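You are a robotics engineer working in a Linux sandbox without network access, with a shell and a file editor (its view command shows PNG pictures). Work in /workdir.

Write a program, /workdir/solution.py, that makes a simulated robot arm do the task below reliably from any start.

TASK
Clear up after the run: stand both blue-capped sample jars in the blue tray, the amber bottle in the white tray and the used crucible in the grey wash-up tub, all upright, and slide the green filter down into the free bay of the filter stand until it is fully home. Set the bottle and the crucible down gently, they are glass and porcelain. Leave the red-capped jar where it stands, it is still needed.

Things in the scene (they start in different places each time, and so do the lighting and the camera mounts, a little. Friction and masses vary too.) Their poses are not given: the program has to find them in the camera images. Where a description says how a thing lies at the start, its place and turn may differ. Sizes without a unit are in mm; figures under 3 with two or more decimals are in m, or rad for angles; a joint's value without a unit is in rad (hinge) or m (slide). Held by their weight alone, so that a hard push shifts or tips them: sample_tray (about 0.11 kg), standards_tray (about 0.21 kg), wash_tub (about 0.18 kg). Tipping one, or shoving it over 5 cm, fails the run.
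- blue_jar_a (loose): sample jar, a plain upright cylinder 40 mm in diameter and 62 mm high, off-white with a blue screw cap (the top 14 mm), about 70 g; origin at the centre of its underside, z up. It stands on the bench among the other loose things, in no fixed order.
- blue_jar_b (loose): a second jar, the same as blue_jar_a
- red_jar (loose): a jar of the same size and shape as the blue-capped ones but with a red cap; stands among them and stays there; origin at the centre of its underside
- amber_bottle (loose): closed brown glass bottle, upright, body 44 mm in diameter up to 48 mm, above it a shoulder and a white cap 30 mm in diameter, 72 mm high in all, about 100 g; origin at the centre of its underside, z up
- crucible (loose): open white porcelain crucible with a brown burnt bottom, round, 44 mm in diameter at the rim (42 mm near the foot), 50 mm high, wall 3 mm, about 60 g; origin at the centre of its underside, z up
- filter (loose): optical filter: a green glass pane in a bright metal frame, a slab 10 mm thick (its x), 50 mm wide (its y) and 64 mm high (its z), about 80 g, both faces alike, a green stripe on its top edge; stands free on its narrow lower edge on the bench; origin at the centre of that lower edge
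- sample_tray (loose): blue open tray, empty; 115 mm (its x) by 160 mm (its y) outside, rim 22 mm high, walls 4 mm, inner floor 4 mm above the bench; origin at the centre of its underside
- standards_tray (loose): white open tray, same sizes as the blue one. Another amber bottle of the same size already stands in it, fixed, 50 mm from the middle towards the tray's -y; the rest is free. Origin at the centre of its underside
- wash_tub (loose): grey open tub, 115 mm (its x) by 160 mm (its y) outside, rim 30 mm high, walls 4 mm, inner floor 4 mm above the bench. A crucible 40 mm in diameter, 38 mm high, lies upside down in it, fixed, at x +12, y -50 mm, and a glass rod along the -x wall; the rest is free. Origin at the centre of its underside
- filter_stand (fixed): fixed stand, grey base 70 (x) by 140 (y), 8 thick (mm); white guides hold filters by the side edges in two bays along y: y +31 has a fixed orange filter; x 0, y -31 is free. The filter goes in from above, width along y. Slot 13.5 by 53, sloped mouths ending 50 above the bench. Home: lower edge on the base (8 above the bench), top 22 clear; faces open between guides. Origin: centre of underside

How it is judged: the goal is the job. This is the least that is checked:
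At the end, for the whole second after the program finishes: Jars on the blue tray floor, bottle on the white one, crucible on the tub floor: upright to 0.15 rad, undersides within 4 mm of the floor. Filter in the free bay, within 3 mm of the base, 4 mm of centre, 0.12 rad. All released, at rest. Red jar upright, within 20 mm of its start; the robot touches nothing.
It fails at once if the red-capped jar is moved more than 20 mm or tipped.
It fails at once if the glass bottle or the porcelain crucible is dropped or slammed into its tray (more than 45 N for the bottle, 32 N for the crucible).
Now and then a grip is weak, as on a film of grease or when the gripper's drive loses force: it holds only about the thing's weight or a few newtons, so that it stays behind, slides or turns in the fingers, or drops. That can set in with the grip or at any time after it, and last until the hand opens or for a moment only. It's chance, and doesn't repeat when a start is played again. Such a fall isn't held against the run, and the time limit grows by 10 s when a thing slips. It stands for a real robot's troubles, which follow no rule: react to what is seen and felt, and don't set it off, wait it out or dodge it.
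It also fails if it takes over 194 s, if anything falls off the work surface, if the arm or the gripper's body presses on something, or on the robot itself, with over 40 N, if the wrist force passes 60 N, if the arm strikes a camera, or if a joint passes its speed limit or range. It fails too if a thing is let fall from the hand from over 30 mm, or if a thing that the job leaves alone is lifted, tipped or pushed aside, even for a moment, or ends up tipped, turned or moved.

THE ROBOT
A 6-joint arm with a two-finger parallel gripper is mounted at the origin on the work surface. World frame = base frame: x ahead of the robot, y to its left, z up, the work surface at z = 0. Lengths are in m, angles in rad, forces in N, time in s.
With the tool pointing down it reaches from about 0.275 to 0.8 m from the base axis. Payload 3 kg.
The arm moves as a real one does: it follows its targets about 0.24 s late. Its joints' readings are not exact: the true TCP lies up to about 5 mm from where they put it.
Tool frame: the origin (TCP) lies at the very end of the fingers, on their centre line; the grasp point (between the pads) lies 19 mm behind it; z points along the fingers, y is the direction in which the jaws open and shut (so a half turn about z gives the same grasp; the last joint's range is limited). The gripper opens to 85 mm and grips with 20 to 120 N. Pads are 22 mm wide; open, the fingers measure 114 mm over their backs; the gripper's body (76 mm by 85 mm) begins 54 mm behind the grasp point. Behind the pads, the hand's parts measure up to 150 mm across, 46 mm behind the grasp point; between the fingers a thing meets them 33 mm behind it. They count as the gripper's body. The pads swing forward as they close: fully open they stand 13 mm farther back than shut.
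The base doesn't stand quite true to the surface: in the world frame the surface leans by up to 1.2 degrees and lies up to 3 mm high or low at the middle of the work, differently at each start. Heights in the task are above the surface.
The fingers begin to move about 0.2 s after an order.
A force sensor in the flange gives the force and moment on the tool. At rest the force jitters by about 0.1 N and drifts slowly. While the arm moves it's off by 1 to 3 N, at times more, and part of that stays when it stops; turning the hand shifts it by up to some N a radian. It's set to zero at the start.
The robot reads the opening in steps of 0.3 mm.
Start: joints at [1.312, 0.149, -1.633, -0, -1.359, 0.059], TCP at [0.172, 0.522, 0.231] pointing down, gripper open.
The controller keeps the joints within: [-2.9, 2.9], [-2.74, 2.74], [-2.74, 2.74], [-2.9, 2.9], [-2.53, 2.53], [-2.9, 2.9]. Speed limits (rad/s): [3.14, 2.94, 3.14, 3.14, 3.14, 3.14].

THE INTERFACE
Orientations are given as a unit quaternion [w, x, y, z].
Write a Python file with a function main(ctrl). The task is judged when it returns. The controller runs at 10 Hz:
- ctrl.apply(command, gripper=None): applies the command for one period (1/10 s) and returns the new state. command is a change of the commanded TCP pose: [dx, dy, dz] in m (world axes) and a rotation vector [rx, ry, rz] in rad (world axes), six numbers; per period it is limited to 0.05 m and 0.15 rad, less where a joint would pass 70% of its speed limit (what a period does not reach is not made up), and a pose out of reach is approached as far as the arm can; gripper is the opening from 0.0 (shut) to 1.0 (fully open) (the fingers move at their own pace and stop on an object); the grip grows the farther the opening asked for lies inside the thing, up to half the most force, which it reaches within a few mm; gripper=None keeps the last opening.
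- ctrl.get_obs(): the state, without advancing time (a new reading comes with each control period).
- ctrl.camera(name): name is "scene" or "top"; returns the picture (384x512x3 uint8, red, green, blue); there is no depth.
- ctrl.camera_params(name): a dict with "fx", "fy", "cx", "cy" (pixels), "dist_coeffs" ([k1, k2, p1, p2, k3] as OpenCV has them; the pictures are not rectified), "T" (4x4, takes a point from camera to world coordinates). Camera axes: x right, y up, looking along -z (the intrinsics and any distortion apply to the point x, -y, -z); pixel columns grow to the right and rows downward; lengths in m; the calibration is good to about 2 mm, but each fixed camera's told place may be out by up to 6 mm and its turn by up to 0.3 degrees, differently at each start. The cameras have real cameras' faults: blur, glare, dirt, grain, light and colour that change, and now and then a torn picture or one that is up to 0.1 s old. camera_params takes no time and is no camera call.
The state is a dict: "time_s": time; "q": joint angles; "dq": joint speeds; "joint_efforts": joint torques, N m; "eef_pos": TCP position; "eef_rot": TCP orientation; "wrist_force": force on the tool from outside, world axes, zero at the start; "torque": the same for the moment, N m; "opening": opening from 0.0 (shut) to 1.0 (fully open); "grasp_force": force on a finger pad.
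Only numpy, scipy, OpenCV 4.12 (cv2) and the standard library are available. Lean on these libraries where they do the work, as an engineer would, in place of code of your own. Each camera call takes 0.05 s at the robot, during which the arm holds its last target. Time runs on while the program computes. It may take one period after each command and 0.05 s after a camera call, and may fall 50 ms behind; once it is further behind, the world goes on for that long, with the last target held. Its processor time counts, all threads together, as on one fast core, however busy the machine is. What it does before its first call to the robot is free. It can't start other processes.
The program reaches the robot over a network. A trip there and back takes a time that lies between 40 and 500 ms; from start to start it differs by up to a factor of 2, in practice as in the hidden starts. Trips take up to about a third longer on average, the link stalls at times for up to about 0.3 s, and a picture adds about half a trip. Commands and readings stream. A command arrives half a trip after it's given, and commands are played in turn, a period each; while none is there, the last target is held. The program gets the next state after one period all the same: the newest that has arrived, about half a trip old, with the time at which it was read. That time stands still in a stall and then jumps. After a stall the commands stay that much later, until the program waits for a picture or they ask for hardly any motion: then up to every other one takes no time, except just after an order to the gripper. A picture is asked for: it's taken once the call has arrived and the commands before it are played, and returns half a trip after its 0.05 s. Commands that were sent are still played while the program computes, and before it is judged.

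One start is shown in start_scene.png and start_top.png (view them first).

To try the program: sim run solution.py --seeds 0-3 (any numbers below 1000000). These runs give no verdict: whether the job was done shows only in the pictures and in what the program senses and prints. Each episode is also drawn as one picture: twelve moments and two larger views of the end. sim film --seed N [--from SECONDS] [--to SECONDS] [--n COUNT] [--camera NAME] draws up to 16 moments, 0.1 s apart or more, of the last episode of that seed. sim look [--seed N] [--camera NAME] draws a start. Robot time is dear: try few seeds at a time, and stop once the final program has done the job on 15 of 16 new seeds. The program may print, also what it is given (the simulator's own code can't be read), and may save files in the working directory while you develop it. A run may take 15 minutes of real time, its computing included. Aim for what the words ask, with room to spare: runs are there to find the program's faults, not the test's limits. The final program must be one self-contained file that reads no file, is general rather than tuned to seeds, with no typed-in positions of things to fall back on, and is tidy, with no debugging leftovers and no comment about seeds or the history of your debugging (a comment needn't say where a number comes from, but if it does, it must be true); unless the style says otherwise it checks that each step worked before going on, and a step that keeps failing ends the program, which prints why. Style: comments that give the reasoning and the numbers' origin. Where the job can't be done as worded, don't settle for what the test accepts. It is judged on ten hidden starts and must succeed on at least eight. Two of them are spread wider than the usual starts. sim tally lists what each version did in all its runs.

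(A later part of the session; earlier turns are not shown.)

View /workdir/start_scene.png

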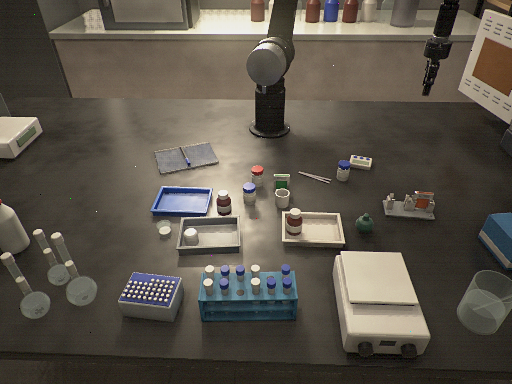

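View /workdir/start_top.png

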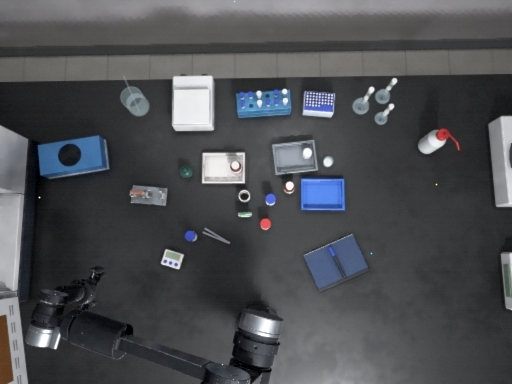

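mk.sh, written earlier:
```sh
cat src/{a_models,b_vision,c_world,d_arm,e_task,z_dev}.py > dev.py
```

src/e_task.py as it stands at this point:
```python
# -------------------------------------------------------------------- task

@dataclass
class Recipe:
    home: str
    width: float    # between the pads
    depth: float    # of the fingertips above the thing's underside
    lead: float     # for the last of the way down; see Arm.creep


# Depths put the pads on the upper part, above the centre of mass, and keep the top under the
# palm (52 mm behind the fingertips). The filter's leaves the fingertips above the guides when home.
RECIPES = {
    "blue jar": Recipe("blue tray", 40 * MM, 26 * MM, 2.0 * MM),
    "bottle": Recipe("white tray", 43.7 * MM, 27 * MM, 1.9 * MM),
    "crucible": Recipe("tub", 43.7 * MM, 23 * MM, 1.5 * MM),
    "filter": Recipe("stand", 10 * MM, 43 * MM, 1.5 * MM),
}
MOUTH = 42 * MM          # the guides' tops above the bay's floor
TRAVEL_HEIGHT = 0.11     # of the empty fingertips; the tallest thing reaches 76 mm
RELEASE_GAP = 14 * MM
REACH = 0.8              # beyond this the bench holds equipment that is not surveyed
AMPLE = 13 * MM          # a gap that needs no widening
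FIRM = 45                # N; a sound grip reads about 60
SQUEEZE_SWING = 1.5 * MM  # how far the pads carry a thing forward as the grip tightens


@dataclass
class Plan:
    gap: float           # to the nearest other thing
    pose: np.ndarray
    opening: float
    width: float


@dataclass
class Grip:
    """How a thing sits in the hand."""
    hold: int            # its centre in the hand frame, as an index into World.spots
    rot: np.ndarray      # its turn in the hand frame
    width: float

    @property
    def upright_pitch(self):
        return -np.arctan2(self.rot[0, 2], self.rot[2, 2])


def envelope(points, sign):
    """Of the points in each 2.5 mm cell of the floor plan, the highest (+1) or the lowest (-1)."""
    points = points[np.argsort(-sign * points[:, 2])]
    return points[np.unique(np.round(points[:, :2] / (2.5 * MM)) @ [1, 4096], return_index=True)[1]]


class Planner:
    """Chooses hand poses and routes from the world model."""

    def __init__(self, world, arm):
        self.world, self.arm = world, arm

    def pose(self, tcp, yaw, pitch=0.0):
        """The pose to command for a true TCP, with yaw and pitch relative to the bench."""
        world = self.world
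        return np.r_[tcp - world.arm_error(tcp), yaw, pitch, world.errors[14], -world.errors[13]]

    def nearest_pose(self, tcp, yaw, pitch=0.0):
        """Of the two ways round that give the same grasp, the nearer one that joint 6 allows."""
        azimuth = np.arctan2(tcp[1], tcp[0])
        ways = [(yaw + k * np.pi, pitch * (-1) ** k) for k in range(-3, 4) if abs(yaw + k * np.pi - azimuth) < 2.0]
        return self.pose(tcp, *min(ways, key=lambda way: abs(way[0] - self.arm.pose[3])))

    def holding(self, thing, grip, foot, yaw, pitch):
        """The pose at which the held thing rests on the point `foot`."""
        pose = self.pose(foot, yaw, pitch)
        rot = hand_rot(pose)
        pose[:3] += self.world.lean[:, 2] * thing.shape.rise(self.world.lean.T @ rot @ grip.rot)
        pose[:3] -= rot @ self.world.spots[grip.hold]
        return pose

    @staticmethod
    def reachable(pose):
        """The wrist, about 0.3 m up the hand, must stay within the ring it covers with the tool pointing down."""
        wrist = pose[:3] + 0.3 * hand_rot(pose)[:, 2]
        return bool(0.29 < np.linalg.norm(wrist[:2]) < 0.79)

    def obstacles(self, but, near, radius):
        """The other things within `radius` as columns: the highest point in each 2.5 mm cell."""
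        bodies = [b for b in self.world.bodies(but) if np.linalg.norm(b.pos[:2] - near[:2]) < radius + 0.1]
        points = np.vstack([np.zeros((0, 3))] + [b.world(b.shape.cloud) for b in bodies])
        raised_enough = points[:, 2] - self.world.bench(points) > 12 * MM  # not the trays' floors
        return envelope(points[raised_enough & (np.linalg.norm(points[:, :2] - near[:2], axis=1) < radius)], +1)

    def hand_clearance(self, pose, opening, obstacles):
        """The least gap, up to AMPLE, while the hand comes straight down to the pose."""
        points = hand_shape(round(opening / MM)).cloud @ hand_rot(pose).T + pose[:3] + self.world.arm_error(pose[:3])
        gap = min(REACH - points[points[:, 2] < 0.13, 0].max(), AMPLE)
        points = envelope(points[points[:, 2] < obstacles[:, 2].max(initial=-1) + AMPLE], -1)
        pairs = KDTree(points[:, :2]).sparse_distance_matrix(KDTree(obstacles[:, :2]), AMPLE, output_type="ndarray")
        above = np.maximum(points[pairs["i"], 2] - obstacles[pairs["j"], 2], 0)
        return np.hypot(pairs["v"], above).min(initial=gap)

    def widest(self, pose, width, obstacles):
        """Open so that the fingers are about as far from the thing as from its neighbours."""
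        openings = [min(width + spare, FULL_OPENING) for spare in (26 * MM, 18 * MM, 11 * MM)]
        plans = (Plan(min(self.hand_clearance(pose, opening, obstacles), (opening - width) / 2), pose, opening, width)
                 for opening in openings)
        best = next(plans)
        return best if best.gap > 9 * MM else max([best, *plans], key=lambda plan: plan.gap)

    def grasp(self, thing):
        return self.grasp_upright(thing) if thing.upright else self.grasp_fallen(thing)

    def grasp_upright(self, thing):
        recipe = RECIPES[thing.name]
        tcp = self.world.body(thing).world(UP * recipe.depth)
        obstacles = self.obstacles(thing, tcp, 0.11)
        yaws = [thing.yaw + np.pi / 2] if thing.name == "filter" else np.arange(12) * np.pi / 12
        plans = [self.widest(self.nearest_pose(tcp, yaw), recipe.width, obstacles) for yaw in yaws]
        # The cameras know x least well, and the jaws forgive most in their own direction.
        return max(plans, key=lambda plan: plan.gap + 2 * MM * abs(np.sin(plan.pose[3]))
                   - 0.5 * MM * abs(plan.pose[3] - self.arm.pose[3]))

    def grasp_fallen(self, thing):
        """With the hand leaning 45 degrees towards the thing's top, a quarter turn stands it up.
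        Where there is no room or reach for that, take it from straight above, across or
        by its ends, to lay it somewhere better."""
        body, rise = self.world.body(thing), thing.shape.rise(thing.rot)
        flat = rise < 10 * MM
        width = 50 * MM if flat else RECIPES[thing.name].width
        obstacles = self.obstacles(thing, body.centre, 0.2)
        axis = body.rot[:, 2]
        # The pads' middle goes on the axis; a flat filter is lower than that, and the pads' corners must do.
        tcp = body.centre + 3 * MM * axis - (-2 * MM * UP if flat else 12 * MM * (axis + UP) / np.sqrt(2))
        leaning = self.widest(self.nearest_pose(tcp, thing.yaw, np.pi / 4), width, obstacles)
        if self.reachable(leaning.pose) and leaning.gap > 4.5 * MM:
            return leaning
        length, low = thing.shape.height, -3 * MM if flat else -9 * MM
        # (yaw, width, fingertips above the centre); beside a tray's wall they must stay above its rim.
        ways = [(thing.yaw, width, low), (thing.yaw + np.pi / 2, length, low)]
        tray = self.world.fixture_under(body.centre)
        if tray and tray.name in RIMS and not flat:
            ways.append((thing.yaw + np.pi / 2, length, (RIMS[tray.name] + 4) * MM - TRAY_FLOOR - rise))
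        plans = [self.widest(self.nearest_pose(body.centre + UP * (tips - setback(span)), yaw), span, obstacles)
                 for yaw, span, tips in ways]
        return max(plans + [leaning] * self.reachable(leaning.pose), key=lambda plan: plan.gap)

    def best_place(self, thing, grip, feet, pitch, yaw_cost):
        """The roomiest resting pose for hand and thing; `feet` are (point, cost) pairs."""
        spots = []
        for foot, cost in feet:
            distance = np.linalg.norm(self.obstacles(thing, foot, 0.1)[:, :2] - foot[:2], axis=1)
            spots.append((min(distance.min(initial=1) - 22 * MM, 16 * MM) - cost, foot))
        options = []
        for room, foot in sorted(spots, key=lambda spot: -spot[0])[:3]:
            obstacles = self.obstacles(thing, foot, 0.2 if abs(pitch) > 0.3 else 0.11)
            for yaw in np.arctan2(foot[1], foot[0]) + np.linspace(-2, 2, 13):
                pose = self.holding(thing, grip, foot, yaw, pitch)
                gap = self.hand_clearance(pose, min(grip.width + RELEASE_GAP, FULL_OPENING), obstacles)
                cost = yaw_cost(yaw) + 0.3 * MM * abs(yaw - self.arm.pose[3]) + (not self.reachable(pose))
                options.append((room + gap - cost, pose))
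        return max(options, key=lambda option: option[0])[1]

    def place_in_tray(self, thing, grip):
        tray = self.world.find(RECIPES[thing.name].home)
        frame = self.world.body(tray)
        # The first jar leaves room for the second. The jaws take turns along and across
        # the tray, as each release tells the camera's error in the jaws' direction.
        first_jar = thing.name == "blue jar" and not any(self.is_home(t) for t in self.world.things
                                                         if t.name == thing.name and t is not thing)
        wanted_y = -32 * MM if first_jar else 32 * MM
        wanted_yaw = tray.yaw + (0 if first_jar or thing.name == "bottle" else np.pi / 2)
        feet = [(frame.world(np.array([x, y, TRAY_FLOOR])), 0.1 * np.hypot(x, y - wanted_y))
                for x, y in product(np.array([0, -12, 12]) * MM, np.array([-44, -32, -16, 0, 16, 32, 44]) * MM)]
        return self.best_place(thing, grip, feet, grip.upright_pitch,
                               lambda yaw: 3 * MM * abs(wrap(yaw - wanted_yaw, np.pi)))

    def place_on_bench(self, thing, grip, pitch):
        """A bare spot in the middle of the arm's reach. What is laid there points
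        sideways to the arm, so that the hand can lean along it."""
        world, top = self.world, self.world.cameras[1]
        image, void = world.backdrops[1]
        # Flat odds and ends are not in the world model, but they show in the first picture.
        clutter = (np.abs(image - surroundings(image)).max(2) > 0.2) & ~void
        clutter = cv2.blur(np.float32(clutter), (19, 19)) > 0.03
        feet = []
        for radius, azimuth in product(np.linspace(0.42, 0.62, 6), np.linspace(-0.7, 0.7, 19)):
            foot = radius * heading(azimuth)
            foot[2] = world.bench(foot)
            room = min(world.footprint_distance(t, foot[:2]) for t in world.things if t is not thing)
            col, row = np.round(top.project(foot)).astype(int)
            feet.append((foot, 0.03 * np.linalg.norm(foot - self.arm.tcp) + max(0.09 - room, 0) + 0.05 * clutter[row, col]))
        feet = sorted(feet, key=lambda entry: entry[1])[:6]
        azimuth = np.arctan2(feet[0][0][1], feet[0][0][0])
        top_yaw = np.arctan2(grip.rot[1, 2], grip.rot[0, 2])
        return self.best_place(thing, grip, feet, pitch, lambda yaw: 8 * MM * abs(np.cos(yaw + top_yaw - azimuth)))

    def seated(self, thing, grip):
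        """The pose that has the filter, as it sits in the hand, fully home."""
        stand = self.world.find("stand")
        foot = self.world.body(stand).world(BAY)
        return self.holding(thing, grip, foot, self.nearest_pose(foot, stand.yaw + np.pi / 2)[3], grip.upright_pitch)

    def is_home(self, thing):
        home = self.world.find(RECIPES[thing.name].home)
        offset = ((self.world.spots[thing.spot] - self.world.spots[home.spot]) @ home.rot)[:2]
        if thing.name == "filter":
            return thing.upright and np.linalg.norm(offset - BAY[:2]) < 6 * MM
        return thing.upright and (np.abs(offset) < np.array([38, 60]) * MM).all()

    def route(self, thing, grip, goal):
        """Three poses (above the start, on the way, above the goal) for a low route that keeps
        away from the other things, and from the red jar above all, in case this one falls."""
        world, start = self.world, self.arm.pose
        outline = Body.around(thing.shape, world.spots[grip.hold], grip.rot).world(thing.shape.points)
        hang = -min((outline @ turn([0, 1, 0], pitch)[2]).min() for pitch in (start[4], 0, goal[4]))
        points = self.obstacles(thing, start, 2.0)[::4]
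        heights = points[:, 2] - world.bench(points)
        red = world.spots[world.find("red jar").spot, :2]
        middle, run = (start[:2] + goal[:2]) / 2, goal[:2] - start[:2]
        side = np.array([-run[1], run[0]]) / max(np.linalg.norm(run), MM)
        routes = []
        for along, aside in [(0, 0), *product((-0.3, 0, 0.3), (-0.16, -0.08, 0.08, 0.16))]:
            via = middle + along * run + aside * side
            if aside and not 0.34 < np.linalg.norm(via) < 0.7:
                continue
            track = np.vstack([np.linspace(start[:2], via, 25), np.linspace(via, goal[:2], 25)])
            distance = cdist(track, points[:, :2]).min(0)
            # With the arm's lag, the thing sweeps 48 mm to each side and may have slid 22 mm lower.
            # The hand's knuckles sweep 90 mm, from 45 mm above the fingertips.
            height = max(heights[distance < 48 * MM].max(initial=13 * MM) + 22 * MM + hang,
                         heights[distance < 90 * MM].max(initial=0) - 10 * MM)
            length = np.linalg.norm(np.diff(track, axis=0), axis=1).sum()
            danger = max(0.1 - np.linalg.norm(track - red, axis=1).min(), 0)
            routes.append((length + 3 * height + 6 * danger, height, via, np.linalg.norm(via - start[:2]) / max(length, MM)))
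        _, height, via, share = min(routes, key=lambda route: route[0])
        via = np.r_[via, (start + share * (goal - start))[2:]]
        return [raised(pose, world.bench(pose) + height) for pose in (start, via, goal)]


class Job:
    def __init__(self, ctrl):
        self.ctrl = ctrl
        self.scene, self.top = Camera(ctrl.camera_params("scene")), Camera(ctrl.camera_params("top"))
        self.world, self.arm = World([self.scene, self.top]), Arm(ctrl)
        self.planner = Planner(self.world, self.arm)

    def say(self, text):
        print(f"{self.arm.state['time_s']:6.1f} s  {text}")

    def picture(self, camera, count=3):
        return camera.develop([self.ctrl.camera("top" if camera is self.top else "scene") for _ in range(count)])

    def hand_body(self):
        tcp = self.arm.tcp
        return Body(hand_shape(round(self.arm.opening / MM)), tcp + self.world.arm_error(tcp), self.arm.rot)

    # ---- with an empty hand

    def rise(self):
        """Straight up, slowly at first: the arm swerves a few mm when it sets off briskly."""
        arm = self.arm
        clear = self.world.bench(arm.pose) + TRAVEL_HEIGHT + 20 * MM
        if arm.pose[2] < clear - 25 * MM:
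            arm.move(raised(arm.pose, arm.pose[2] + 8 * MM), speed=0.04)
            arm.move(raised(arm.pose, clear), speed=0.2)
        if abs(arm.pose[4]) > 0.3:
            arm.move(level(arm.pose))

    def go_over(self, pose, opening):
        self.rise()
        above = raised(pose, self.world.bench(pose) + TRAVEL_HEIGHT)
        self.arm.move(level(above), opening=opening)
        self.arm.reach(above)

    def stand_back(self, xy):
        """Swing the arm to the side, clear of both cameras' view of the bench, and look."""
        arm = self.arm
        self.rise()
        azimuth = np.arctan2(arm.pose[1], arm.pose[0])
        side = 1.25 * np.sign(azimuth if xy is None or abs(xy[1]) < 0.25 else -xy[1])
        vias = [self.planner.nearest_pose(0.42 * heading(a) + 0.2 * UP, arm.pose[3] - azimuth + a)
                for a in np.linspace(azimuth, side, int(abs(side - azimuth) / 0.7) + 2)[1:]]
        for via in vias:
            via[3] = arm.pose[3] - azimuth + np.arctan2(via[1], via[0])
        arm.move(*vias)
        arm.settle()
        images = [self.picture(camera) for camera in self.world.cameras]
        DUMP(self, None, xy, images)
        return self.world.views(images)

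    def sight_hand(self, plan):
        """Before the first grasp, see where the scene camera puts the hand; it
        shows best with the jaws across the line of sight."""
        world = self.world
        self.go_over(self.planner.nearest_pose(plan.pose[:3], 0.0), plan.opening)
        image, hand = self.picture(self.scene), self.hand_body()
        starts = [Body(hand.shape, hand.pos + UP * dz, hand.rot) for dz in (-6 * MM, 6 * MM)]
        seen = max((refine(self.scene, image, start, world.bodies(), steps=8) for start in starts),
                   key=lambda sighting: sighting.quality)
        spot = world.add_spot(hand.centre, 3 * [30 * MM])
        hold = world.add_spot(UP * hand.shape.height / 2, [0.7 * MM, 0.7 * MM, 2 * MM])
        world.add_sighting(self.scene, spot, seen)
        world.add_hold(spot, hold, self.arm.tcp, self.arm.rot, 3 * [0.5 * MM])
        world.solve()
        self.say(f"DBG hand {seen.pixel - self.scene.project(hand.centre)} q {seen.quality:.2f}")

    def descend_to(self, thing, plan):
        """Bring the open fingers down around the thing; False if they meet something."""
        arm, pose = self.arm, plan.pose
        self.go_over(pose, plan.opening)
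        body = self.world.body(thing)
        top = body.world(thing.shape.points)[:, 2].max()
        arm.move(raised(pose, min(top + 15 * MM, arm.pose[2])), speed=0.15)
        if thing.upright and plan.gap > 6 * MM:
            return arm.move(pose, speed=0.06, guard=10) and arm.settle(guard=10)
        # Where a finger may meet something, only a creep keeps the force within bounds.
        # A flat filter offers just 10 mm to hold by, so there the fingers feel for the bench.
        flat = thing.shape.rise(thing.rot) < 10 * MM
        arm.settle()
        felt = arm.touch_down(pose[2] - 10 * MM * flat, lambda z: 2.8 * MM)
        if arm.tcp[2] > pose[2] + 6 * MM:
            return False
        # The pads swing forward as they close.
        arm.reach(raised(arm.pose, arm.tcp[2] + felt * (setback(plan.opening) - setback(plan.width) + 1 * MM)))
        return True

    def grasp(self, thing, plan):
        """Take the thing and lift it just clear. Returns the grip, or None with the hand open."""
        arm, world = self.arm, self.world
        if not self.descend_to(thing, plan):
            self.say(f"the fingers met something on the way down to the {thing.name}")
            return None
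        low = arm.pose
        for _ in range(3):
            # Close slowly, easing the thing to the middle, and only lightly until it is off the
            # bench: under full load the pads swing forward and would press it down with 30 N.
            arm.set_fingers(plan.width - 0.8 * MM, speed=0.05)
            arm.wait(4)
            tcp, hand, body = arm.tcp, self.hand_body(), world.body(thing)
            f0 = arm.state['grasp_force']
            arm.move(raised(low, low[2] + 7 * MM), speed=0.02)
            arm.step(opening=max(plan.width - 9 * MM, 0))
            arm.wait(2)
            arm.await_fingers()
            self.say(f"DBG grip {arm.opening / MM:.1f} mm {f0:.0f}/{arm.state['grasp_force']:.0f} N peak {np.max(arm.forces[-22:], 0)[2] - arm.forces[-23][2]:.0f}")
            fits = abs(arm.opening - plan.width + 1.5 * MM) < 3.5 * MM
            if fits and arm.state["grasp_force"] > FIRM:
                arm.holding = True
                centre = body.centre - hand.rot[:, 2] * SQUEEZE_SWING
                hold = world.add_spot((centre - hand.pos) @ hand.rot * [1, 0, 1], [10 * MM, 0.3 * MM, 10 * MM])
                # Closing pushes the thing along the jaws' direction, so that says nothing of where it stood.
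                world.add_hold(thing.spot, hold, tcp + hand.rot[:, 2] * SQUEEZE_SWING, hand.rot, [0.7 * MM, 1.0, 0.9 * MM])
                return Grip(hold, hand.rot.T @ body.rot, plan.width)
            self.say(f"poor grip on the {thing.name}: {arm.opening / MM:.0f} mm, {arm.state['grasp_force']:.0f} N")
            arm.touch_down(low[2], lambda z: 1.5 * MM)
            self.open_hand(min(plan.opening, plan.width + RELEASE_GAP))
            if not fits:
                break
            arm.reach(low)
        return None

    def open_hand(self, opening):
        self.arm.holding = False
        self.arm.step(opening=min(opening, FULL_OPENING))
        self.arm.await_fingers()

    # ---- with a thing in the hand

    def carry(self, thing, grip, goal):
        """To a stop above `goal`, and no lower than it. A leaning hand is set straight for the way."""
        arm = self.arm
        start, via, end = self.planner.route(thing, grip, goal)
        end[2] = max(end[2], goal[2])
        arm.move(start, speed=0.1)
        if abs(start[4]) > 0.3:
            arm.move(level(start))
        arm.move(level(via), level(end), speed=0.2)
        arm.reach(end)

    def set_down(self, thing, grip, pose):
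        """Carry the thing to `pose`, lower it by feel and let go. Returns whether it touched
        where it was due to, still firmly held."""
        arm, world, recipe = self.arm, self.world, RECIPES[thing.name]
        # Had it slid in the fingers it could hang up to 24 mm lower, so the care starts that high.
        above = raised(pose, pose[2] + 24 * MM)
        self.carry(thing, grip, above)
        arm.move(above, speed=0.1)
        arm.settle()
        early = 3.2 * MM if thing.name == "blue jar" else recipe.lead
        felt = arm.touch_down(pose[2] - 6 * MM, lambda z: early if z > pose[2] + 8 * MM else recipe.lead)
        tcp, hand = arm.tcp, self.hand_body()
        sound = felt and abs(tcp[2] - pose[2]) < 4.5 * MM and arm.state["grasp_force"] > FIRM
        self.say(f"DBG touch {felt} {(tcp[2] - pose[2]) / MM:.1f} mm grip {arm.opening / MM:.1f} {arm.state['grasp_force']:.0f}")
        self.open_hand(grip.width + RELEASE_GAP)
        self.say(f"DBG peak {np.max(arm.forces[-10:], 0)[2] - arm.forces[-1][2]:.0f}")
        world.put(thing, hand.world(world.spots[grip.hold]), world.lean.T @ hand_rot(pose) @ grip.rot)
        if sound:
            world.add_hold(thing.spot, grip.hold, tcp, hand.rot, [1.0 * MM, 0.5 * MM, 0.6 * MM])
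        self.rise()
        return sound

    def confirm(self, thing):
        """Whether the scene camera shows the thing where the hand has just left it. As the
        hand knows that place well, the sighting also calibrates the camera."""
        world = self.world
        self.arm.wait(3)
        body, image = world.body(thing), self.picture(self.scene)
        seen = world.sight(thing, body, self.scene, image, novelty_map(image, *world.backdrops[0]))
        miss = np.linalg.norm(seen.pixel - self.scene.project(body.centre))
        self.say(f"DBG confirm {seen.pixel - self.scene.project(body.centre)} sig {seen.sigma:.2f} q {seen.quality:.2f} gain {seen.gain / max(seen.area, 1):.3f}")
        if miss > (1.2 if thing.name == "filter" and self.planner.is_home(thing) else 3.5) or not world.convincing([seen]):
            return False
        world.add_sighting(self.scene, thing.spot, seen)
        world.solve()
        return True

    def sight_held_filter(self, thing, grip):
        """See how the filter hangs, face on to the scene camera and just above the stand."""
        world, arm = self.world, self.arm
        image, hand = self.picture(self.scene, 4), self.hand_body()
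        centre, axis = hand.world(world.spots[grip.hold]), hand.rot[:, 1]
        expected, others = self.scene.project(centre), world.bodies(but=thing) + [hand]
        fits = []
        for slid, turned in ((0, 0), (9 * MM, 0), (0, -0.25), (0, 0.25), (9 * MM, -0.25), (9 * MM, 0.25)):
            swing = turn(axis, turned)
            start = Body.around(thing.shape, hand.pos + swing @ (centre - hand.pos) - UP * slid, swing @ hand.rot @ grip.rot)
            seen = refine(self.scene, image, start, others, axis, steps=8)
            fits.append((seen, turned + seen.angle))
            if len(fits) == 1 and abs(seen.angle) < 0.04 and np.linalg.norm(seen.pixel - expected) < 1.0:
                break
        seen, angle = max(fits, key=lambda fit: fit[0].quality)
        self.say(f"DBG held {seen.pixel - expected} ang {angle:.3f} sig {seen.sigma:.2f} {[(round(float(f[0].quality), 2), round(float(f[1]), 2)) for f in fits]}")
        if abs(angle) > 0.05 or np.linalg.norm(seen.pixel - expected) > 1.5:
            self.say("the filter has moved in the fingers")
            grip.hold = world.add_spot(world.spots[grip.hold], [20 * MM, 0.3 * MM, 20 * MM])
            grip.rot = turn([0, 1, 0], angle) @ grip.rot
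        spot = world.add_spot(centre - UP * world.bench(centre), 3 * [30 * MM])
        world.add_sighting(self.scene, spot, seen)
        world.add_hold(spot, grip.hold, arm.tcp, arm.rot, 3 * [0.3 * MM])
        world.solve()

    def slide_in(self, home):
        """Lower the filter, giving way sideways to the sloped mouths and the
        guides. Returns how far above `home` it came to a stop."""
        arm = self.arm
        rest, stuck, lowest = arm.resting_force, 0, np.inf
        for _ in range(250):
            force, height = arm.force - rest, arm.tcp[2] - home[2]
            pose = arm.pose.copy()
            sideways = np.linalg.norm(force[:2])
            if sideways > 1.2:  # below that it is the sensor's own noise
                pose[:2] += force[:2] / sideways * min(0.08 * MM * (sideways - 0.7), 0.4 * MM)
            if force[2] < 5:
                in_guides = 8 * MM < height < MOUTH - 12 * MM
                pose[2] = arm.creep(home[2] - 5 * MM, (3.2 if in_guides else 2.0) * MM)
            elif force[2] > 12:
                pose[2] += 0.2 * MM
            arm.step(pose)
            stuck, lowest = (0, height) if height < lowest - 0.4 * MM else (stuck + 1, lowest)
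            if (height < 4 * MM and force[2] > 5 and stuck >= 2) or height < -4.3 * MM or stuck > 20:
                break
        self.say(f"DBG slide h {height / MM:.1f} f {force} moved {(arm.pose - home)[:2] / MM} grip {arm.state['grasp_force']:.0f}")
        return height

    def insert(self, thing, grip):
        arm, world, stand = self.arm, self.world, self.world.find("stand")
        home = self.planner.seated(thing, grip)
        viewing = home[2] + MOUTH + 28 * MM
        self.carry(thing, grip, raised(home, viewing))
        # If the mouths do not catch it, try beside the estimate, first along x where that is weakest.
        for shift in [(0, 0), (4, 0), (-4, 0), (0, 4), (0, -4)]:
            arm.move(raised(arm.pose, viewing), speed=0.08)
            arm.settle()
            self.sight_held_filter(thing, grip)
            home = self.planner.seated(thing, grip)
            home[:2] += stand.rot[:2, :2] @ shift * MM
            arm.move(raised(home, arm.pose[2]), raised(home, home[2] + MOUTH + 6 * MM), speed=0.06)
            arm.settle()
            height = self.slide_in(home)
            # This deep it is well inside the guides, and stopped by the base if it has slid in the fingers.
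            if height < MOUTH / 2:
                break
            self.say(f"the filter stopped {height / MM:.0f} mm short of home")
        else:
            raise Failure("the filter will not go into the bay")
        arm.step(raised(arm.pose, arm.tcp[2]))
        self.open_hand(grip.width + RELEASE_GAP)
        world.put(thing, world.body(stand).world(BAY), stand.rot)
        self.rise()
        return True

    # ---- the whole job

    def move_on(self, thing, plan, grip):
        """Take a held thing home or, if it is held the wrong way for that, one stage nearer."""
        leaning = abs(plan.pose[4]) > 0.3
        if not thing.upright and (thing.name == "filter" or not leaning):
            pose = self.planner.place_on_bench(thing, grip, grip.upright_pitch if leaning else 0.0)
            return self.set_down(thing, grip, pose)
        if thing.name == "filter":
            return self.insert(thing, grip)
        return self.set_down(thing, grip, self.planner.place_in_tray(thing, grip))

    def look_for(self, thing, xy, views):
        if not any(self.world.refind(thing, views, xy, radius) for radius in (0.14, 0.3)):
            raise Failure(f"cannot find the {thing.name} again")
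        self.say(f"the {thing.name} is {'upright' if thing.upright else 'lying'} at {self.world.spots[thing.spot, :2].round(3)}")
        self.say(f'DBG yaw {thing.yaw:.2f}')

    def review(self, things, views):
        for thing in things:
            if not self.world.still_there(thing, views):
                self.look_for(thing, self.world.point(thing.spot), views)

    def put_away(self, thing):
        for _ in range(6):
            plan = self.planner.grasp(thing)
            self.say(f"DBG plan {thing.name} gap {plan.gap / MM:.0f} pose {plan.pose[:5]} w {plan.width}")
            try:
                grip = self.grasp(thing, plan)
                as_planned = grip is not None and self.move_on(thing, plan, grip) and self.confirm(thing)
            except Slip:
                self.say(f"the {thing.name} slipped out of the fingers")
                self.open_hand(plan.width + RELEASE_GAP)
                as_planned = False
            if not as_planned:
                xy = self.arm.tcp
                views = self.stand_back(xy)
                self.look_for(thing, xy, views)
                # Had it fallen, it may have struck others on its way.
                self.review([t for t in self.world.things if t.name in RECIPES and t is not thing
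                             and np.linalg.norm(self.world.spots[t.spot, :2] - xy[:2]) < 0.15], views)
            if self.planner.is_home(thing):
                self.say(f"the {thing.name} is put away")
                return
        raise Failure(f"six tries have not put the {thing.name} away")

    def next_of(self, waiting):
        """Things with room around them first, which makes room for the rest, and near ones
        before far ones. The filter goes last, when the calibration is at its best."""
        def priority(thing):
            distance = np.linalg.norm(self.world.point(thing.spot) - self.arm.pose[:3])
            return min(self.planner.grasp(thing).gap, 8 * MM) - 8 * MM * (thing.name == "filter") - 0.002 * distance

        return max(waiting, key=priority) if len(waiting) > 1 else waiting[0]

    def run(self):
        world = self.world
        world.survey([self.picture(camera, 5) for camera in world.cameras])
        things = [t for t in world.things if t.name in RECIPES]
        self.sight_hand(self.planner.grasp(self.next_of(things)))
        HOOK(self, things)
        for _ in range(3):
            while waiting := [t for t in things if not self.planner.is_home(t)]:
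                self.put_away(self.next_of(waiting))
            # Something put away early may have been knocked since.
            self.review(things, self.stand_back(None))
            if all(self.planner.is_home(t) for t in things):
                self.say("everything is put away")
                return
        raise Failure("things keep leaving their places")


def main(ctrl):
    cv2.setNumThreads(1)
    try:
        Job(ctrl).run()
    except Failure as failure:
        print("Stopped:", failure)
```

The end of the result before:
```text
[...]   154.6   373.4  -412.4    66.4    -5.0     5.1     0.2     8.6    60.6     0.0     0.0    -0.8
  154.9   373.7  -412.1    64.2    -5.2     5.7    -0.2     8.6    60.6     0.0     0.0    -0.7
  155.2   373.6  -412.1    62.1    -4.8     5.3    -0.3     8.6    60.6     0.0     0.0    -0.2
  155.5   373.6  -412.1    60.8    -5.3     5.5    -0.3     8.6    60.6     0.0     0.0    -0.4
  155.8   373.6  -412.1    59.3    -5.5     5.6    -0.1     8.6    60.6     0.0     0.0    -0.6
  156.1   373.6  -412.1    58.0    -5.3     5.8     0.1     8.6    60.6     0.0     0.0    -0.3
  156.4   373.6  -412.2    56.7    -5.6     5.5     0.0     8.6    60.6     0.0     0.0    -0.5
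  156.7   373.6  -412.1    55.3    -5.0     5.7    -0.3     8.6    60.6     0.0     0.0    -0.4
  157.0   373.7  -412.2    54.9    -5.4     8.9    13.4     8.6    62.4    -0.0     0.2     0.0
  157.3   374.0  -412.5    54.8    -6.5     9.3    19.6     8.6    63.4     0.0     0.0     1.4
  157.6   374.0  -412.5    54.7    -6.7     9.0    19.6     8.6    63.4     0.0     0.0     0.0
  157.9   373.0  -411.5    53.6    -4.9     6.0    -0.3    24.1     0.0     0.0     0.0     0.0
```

```bash
cd /workdir; python3 - <<'E'
s=open('src/e_task.py').read()
s=s.replace('''        arm.move(raised(pose, min(top + 15 * MM, arm.pose[2])), speed=0.15)
''','''        arm.move(raised(pose, min(top + 10 * MM, arm.pose[2])), speed=0.15)
''')
s=s.replace('''        if sound:
            world.add_hold''','''        if sound and abs(pose[4]) < 0.3:  # the arm's error is modelled for a hand pointing down
            world.add_hold''')
s=s.replace('''        self.sight_hand(self.planner.grasp(self.next_of(things)))
''','''        first = self.next_of(things); sp = first.spot; pp = lambda: world.point(sp) - world.arm_error(world.point(sp)); before = pp()
        self.sight_hand(self.planner.grasp(self.next_of(things)))
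        mid = pp()
''').replace('''            # Something put away''','''            self.say(f"DBG first err {first.name} raw {(before - pp()) / MM} after hand {(mid - pp()) / MM} {world.errors[15:] / MM}")
            # Something put away''')
open('src/e_task.py','w').write(s)
E
bash mk.sh; cat > flt.sh <<'E'
grep -v "printed:\|drawn\|is put away" | sed 's/DBG //; s/  */ /g; s/peaks.*limit)//' | awk '/^seed|plan|first err|still|slipped|poor|refind|Stopped|everything|Error/{printf "\n"} {printf "%s |", $0}' | sed 's/ conv \[/[/g'
E
sim run dev.py --seeds 4-11 > data/o1.txt; bash flt.sh < data/o1.txt | sed 's/pose \[[^]]*\] w [0-9.]*//'
```

```text

seed 4: ran (130.33 s, 7.06 s of it while the program computed) | : {'wrist_N': 25.68, 'joint_speed': 0.35} | id 214708_10625 | 10.8 s hand [ 0.33 -0.33] q 0.71 |
 10.8 s plan blue jar gap 13  | 18.4 s grip 38.3 mm 11/60 N peak 6 | 28.1 s touch True -1.5 mm grip 38.3 60 | 28.6 s peak 16 | 30.1 s confirm [ 1.5 -0.84] sig 0.26 q 0.68 gain 0.027 |[(0.027, 0.68)] |
 30.1 s plan bottle gap 13  | 37.7 s grip 41.6 mm 13/61 N peak 8 | 47.4 s touch True -1.0 mm grip 41.6 61 | 48.0 s peak 16 | 49.4 s confirm [ 0.06 -0.37] sig 0.21 q 0.79 gain 0.040 |[(0.04, 0.79)] |
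 49.4 s plan crucible gap 13  | 56.6 s grip 41.6 mm 10/61 N peak 8 | 67.9 s touch True 0.3 mm grip 41.6 62 | 68.5 s peak 12 | 69.9 s confirm [ 0.48 -0.62] sig 0.21 q 0.65 gain 0.005 |[(0.005, 0.65)] |
 refind crucible [(9.0, 6.0, [-0.003, 0.003]), (-0.6, -0.3, [0.129, 0.098]), (-1.2, -0.0, [0.123, 0.098])] |[(0.005, 0.66), (0.033, 0.87)] | 73.9 s the crucible is upright at [0.66 0.13] | 73.9 s yaw 0.00 |
 73.9 s plan blue jar gap 13  | 83.3 s grip 38.3 mm 11/60 N peak 6 | 92.3 s touch True -0.3 mm grip 38.3 60 | 92.9 s peak 13 | 94.4 s confirm [ 0.92 -0.61] sig 0.24 q 0.75 gain 0.029 |[(0.029, 0.75)] |
 94.4 s plan filter gap 13  | 103.0 s grip 8.6 mm 19/61 N peak 1 | 109.0 s held [-0.01 -2.25] ang -0.164 sig 0.25 [(0.7, -0.16), (0.7, -0.16), (0.69, -0.24), (0.68, -0.14), (0.68, -0.24), (0.68, -0.13)] | 109.0 s the filter has moved in the fingers | 122.1 s slide h 14.9 f [0.93 1.5 7.4 ] moved [ 5.23 -3.63] grip 62 | 124.1 s confirm [0.42 0.35] sig 0.24 q 0.73 gain 0.030 |[(0.03, 0.73)] |
 124.1 s first err blue jar raw [-5.89 2.86 -1.06] after hand [-5.24 0.34 -1.81] [-2.04 1.47 -0.38 -2.11 4.55 3.83] |
 still bottle [0.1 0.2] |[(0.05, 0.82), (0.013, 0.73)] |
 still blue jar [0. 0.2] |[(0.039, 0.76), (0.07, 0.93)] |
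 still blue jar [0.1 0.2] |[(0.039, 0.75), (0.058, 0.94)] |
 still filter [0.1 1.4] |[(0.028, 0.69), (0.023, 0.61)] |
 still crucible [0.1 0.1] |[(0.005, 0.66), (0.034, 0.87)] |
seed 5: ran (119.97 s, 6.72 s of it while the program computed) | : {'wrist_N': 23.57, 'joint_speed': 0.35} | id 214708_4350 | 10.7 s hand [-0.05 -0.06] q 0.55 |
 10.7 s plan blue jar gap 13  | 18.4 s grip 38.3 mm 11/60 N peak 6 | 26.1 s touch True 2.4 mm grip 38.1 61 | 26.6 s peak 23 | 28.1 s confirm [-0.78 -0.4 ] sig 0.29 q 0.58 gain 0.012 |[(0.012, 0.58)] |
 28.1 s plan bottle gap 13  | 36.0 s grip 41.4 mm 12/61 N peak 9 | 44.5 s touch True 0.4 mm grip 41.4 61 | 45.1 s peak 13 | 46.5 s confirm [-0. -0.39] sig 0.22 q 0.76 gain 0.057 |[(0.057, 0.76)] |
 46.5 s plan blue jar gap 13  | 53.5 s grip 38.3 mm 11/60 N peak 6 | 64.9 s touch True -2.8 mm grip 38.3 61 | 65.5 s peak 21 | 66.9 s confirm [-0.81 -0.01] sig 0.32 q 0.69 gain 0.021 |[(0.021, 0.69)] |
 66.9 s plan crucible gap 13  | 75.3 s grip 41.6 mm 9/61 N peak 6 | 85.7 s touch True -1.0 mm grip 41.6 61 | 86.3 s peak 12 | 87.7 s confirm [-0.1 0.4] sig 0.24 q 0.48 gain 0.012 |[(0.012, 0.48)] |
 87.7 s plan filter gap 13  | 96.1 s grip 8.6 mm 18/60 N peak 3 | 100.6 s held [0.6 0.12] ang -0.004 sig 0.25 [(0.72, -0.0)] | 111.2 s slide h 0.7 f [-2.16 0.25 9.52] moved [-0.79 1.49] grip 62 | 113.2 s confirm [-0.17 -0.36] sig 0.29 q 0.68 gain 0.031 |[(0.031, 0.68)] |
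 113.2 s first err blue jar raw [-2.84 -0.76 -0.31] after hand [-2.66 -0.35 -0.43] [-1.52 1.11 -0.54 2.58 2.51 1.68] |
 still bottle [0.1 0.1] |[(0.057, 0.8), (0.024, 0.79)] |
 still blue jar [0.1 0.7] |[(0.02, 0.69), (0.026, 0.5)] |
 still blue jar [0.2 1.4] |[(0.013, 0.65), (0.004, 0.36)] |
 still filter [0.1 0. ] |[(0.025, 0.65), (0.004, 0.27)] |
 still crucible [0.2 0.2] |[(0.013, 0.52), (0.024, 0.86)] |
seed 6: ran (127.39 s, 7.0 s of it while the program computed) | : {'wrist_N': 19.13, 'joint_speed': 0.38} | id 214708_56612 | 10.8 s hand [ 0.27 -0.04] q 0.27 |
 10.8 s plan bottle gap 13  | 18.5 s grip 41.6 mm 9/61 N peak 6 | 28.6 s touch True -1.6 mm grip 41.6 61 | 29.3 s peak 12 | 30.7 s confirm [ 1.08 -0.69] sig 0.22 q 0.71 gain 0.058 |[(0.058, 0.71)] |
 30.7 s plan blue jar gap 13  | 38.0 s grip 38.3 mm 11/60 N peak 4 | 45.8 s touch True 3.5 mm grip 38.1 61 | 46.4 s peak 14 | 47.8 s confirm [-0.61 0.32] sig 0.25 q 0.61 gain 0.010 |[(0.01, 0.61)] |
 47.8 s plan blue jar gap 13  | 55.5 s grip 38.3 mm 11/60 N peak 6 | 63.9 s touch True -1.4 mm grip 38.3 60 | 64.5 s peak 13 | 65.9 s confirm [-0.06 -0.09] sig 0.25 q 0.61 gain 0.024 |[(0.024, 0.61)] |
 65.9 s plan crucible gap 13  | 73.0 s grip 41.1 mm 0/61 N peak 9 | 85.2 s touch True 5.3 mm grip 41.1 61 | 85.9 s peak 5 |
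 refind crucible [(15.7, 11.5, [-0.0, -0.001]), (-7.3, 2.0, [-0.003, 0.003]), (-17.8, 1.8, [-0.009, 0.003])] |[(0.02, 0.49), (0.033, 0.83)] | 91.8 s the crucible is upright at [0.56 0.48] | 91.8 s yaw 0.00 |
 91.8 s plan filter gap 13  | 103.3 s grip 8.6 mm 18/61 N peak 2 | 109.0 s held [-0.2 -0.46] ang 0.006 sig 0.22 [(0.87, 0.01)] | 119.5 s slide h -0.4 f [-0.61 0.65 6.91] moved [-2.46 -0.64] grip 63 | 121.5 s confirm [-0.45 0.04] sig 0.24 q 0.88 gain 0.100 |[(0.1, 0.88)] |
 121.5 s first err bottle raw [-2.67 2.47 -1.14] after hand [-2.67 0.66 -1.24] [ 0.69 1.13 -0.4 0.81 4.06 4.29] |
 still bottle [0.1 0.1] |[(0.053, 0.75), (0.02, 0.82)] |
 still blue jar [0.3 0.7] |[(0.009, 0.59), (0.025, 0.61)] |
 still blue jar [0. 0.7] |[(0.022, 0.63), (0.018, 0.59)] |
 still filter [0.1 1.1] |[(0.069, 0.84), (0.009, 0.41)] |
 still crucible [0.1 0.1] |[(0.019, 0.49), (0.032, 0.83)] |
seed 7: ran (125.97 s, 7.02 s of it while the program computed) | : {'wrist_N': 20.93, 'joint_speed': 0.47} | id 214708_53450 | 10.3 s hand [ 0.41 -0.14] q 0.46 |
 10.3 s plan crucible gap 13  | 18.2 s grip 42.4 mm 22/61 N peak 17 | 31.3 s touch True -1.3 mm grip 42.4 61 | 32.0 s peak 13 | 33.4 s confirm [ 2.05 -1.19] sig 0.22 q 0.68 gain 0.009 |[(0.009, 0.68)] |
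 33.4 s plan bottle gap 13  | 40.4 s grip 41.6 mm 13/61 N peak 7 | 51.8 s touch True -3.5 mm grip 42.9 20 | 52.5 s peak 2 |
 refind bottle [(18.8, 11.6, [-0.001, -0.001]), (-5.5, 7.9, [-0.064, -0.007]), (-13.1, 6.3, [-0.025, -0.007])] |[(0.036, 0.75), (0.006, 0.48)] | 55.7 s the bottle is upright at [ 0.36 -0.24] | 55.7 s yaw 0.00 |
 still blue jar [0.1 0.1] |[(0.091, 0.86), (0.191, 0.93)] |
 55.7 s plan blue jar gap 13  | 64.6 s grip 38.3 mm 11/60 N peak 7 | 73.3 s touch True 1.2 mm grip 38.3 61 | 73.9 s peak 20 | 75.3 s confirm [ 0.17 -0.8 ] sig 0.23 q 0.77 gain 0.021 |[(0.021, 0.77)] |
 75.3 s plan blue jar gap 13  | 82.9 s grip 38.3 mm 11/60 N peak 6 | 91.6 s touch True -0.7 mm grip 38.3 61 | 92.2 s peak 15 | 93.6 s confirm [-0.03 -0.51] sig 0.23 q 0.74 gain 0.021 |[(0.021, 0.74)] |
 93.6 s plan filter gap 13  | 101.5 s grip 8.6 mm 18/60 N peak 3 | 107.9 s held [ 0.38 -0.72] ang -0.081 sig 0.28 [(0.43, -0.1), (0.44, -0.09), (0.43, -0.1), (0.37, 0.09), (0.44, -0.09), (0.44, -0.08)] | 107.9 s the filter has moved in the fingers | 118.4 s slide h 3.5 f [-1.4 -1.31 11.06] moved [-0.36 2.51] grip 63 | 120.5 s confirm [-0.01 -0.2 ] sig 0.25 q 0.60 gain 0.008 |[(0.008, 0.6)] |
 120.5 s first err crucible raw [-6.65 3.6 -2.19] after hand [-6.62 0.53 -2.54] [-1.56 2.57 -0.82 -0.86 4.08 1.25] |
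 still bottle [0.1 0.1] |[(0.037, 0.76), (0.007, 0.5)] |
 still blue jar [0.1 0.4] |[(0.025, 0.78), (0.048, 0.91)] |
 still blue jar [0.1 0.4] |[(0.022, 0.8), (0.038, 0.84)] |
 still filter [0.1 1.1] |[(0.009, 0.64), (0.024, 0.7)] |
 still crucible [0. 0.2] |[(0.006, 0.69), (0.03, 0.8)] |
seed 8: ran (129.8 s, 7.06 s of it while the program computed) | : {'wrist_N': 41.59, 'joint_speed': 0.37} | id 214791_2681 | 10.7 s hand [-0.03 0.03] q 0.52 |
 10.7 s plan blue jar gap 13  | 18.2 s grip 38.3 mm 11/60 N peak 4 | 26.6 s touch True -1.8 mm grip 38.3 61 | 27.2 s peak 14 | 28.6 s confirm [ 0.28 -0.37] sig 0.24 q 0.70 gain 0.025 |[(0.025, 0.7)] |
 28.6 s plan crucible gap 13  | 36.4 s grip 41.9 mm 14/61 N peak 11 | 49.0 s touch True -2.5 mm grip 41.9 62 | 49.6 s peak 17 | 51.0 s confirm [-0.1 0.21] sig 0.23 q 0.57 gain -0.000 |[(-0.0, 0.57)] |
 refind crucible [(3.9, 5.4, [0.003, 0.003]), (-15.5, -10.7, [0.017, -0.066]), (-18.2, -9.9, [0.02, -0.066])] |[(0.001, 0.6), (0.039, 0.82)] | 56.0 s the crucible is upright at [ 0.34 -0.38] | 56.0 s yaw 0.00 |
 56.0 s plan bottle gap 13  | 65.5 s grip 41.6 mm 13/61 N peak 8 | 74.2 s touch True -0.5 mm grip 41.6 61 | 74.8 s peak 17 | 76.3 s confirm [ 0.28 -0.11] sig 0.21 q 0.85 gain 0.069 |[(0.069, 0.85)] |
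 76.3 s plan blue jar gap 13  | 83.6 s grip 38.3 mm 11/60 N peak 6 | 93.8 s touch True -0.6 mm grip 38.3 60 | 94.4 s peak 14 | 95.9 s confirm [ 0.62 -0.33] sig 0.24 q 0.69 gain 0.034 |[(0.034, 0.69)] |
 95.9 s plan filter gap 13  | 102.9 s grip 8.6 mm 18/60 N peak 4 | 108.1 s held [-0.95 -0.86] ang -0.085 sig 0.25 [(0.65, -0.06), (0.66, -0.05), (0.66, -0.07), (0.63, -0.05), (0.67, -0.09), (0.65, -0.03)] | 108.1 s the filter has moved in the fingers | 121.5 s slide h 4.3 f [-0.4 4.37 20.87] moved [-0.05 1.55] grip 63 | 123.5 s confirm [-0.28 -0.15] sig 0.24 q 0.60 gain 0.020 |[(0.02, 0.6)] |
 123.5 s first err blue jar raw [-3.13 -0.17 -1.44] after hand [-3.2 0.08 -1.37] [-0.75 0.18 -0.41 -0.88 3.01 3.82] |
 still bottle [0.1 0.4] |[(0.071, 0.86), (0.014, 0.71)] |
 still blue jar [0.2 0.8] |[(0.022, 0.74), (0.044, 0.81)] |
 still blue jar [0.1 0.6] |[(0.035, 0.7), (0.047, 0.88)] |
 still filter [0. 1.3] |[(0.019, 0.57), (0.014, 0.51)] |
 still crucible [0. 0.] |[(0.002, 0.61), (0.03, 0.81)] |
seed 9: ran (119.83 s, 6.64 s of it while the program computed) | : {'wrist_N': 17.64, 'joint_speed': 0.39} | id 214797_57779 | 11.1 s hand [ 0.52 -0.46] q 0.64 |
 11.1 s plan bottle gap 13  | 18.9 s grip 41.4 mm 12/61 N peak 7 | 29.5 s touch True -3.2 mm grip 41.4 62 | 30.1 s peak 15 | 31.6 s confirm [-0.01 -0.08] sig 0.22 q 0.72 gain 0.037 |[(0.037, 0.72)] |
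 31.6 s plan crucible gap 13  | 39.3 s grip 41.1 mm 0/61 N peak 0 | 48.5 s touch True 3.3 mm grip 41.1 63 | 49.1 s peak 13 | 50.5 s confirm [ 0.71 -0.03] sig 0.22 q 0.68 gain 0.018 |[(0.018, 0.68)] |
 50.5 s plan blue jar gap 13  | 57.6 s grip 38.3 mm 11/60 N peak 7 | 67.4 s touch True 0.7 mm grip 38.1 61 | 68.0 s peak 14 | 69.4 s confirm [-0.06 -0.78] sig 0.22 q 0.82 gain 0.037 |[(0.037, 0.82)] |
 69.4 s plan blue jar gap 13  | 77.0 s grip 38.3 mm 11/60 N peak 6 | 86.2 s touch True -2.2 mm grip 38.3 61 | 86.8 s peak 12 | 88.2 s confirm [-0.34 -0.3 ] sig 0.24 q 0.76 gain 0.020 |[(0.02, 0.76)] |
 88.2 s plan filter gap 13  | 95.5 s grip 8.6 mm 18/60 N peak 1 | 101.0 s held [ 0.32 -0.43] ang -0.006 sig 0.26 [(0.6, -0.01)] | 111.7 s slide h 0.8 f [-2.53 3.51 18.15] moved [-0.62 0.51] grip 63 | 113.7 s confirm [0.21 0. ] sig 0.23 q 0.68 gain 0.018 |[(0.018, 0.68)] |
 113.7 s first err bottle raw [-2.81 4.44 0.79] after hand [-1.76 0.77 -0.14] [-1.4 1.11 -0.04 -1.5 1.62 5.21] |
 still bottle [0. 1.] |[(0.036, 0.75), (0.004, 0.6)] |
 still blue jar [0.1 1.3] |[(0.029, 0.82), (0.002, 0.6)] |
 still blue jar [0.2 1.1] |[(0.02, 0.76), (0.003, 0.7)] |
 still filter [0. 1.3] |[(0.018, 0.68), (0.005, 0.84)] |
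 still crucible [0.1 0. ] |[(0.015, 0.67), (0.028, 0.79)] |
seed 10: ran (125.98 s, 6.58 s of it while the program computed) | : {'wrist_N': 21.21, 'joint_speed': 0.36} | id 214799_43138 | 11.2 s hand [0.82 0.31] q 0.58 |
 11.2 s plan crucible gap 13  | 19.0 s grip 42.1 mm 21/61 N peak 16 | 29.9 s touch True -2.2 mm grip 42.1 62 | 30.5 s peak 14 | 31.9 s confirm [ 0.59 -0.37] sig 0.22 q 0.63 gain 0.011 |[(0.011, 0.63)] |
 31.9 s plan blue jar gap 13  | 39.2 s grip 38.3 mm 11/60 N peak 4 | 50.0 s touch True -2.7 mm grip 38.3 61 | 50.6 s peak 16 | 52.0 s confirm [-0.14 -0.08] sig 0.23 q 0.72 gain 0.016 |[(0.016, 0.72)] |
 52.0 s plan blue jar gap 13  | 59.8 s grip 38.3 mm 11/60 N peak 5 | 70.7 s touch True -1.4 mm grip 38.3 61 | 71.3 s peak 19 | 72.7 s confirm [0.75 0.34] sig 0.23 q 0.79 gain 0.023 |[(0.023, 0.79)] |
 72.7 s plan bottle gap 13  | 81.3 s grip 41.6 mm 13/61 N peak 7 | 91.6 s touch True -0.7 mm grip 41.6 61 | 92.2 s peak 11 | 93.6 s confirm [ 0.39 -0.18] sig 0.21 q 0.83 gain 0.041 |[(0.041, 0.83)] |
 93.6 s plan filter gap 13  | 101.0 s grip 8.6 mm 18/61 N peak 1 | 106.1 s held [ 0.73 -0.49] ang -0.007 sig 0.25 [(0.68, -0.01)] | 117.5 s slide h -0.7 f [-1.5 0.82 13.31] moved [-0.85 -1.89] grip 63 | 119.5 s confirm [-0.03 -0.02] sig 0.23 q 0.66 gain 0.013 |[(0.013, 0.66)] |
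 119.5 s first err crucible raw [-1.2 7.46 -0.85] after hand [-2.37 0.84 -0.27] [-1. 1.24 -0.69 -0.87 3.34 4.24] |
 still bottle [0.1 0.1] |[(0.041, 0.82), (0.019, 0.74)] |
 still blue jar [0.1 0.6] |[(0.021, 0.72), (0.037, 0.72)] |
 still blue jar [0.1 0.7] |[(0.024, 0.78), (0.053, 0.81)] |
 still filter [0.1 1.8] |[(0.013, 0.67), (0.002, 0.19)] |
 still crucible [0. 0.3] |[(0.009, 0.67), (0.031, 0.91)] |
seed 11: ran (57.25 s, 7.48 s of it while the program computed) | : {'wrist_N': 15.46, 'joint_speed': 0.33} | id 214800_31110 | 10.3 s hand [-0.04 -0.96] q 0.67 |
 10.3 s plan blue jar gap 13  | 17.9 s grip 38.3 mm 11/60 N peak 5 | 25.6 s touch True -0.3 mm grip 38.3 61 | 26.2 s peak 15 | 27.6 s confirm [-0.29 -1.76] sig 0.23 q 0.76 gain 0.017 |[(0.017, 0.76)] |
 27.6 s plan crucible gap 13  | 35.0 s grip 42.1 mm 21/61 N peak 15 | 46.2 s touch True 0.0 mm grip 42.1 62 | 46.8 s peak 14 | 48.2 s confirm [-0.17 -0.35] sig 0.23 q 0.55 gain 0.005 |[(0.005, 0.55)] |
 refind crucible [(2.7, 1.8, [-0.007, 0.003]), (-4.2, -5.7, [-0.136, -0.142]), (-7.1, -0.7, [-0.057, -0.142])] |[(0.005, 0.57), (0.002, 0.67)] |
 refind crucible [(3.0, 1.9, [-0.008, -0.002]), (-0.4, 0.0, [0.035, -0.254]), (-0.7, -0.1, [0.104, -0.298])] |[(0.006, 0.57), (0.002, 0.69)] |
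 Stopped: cannot find the crucible again |8 run |
```

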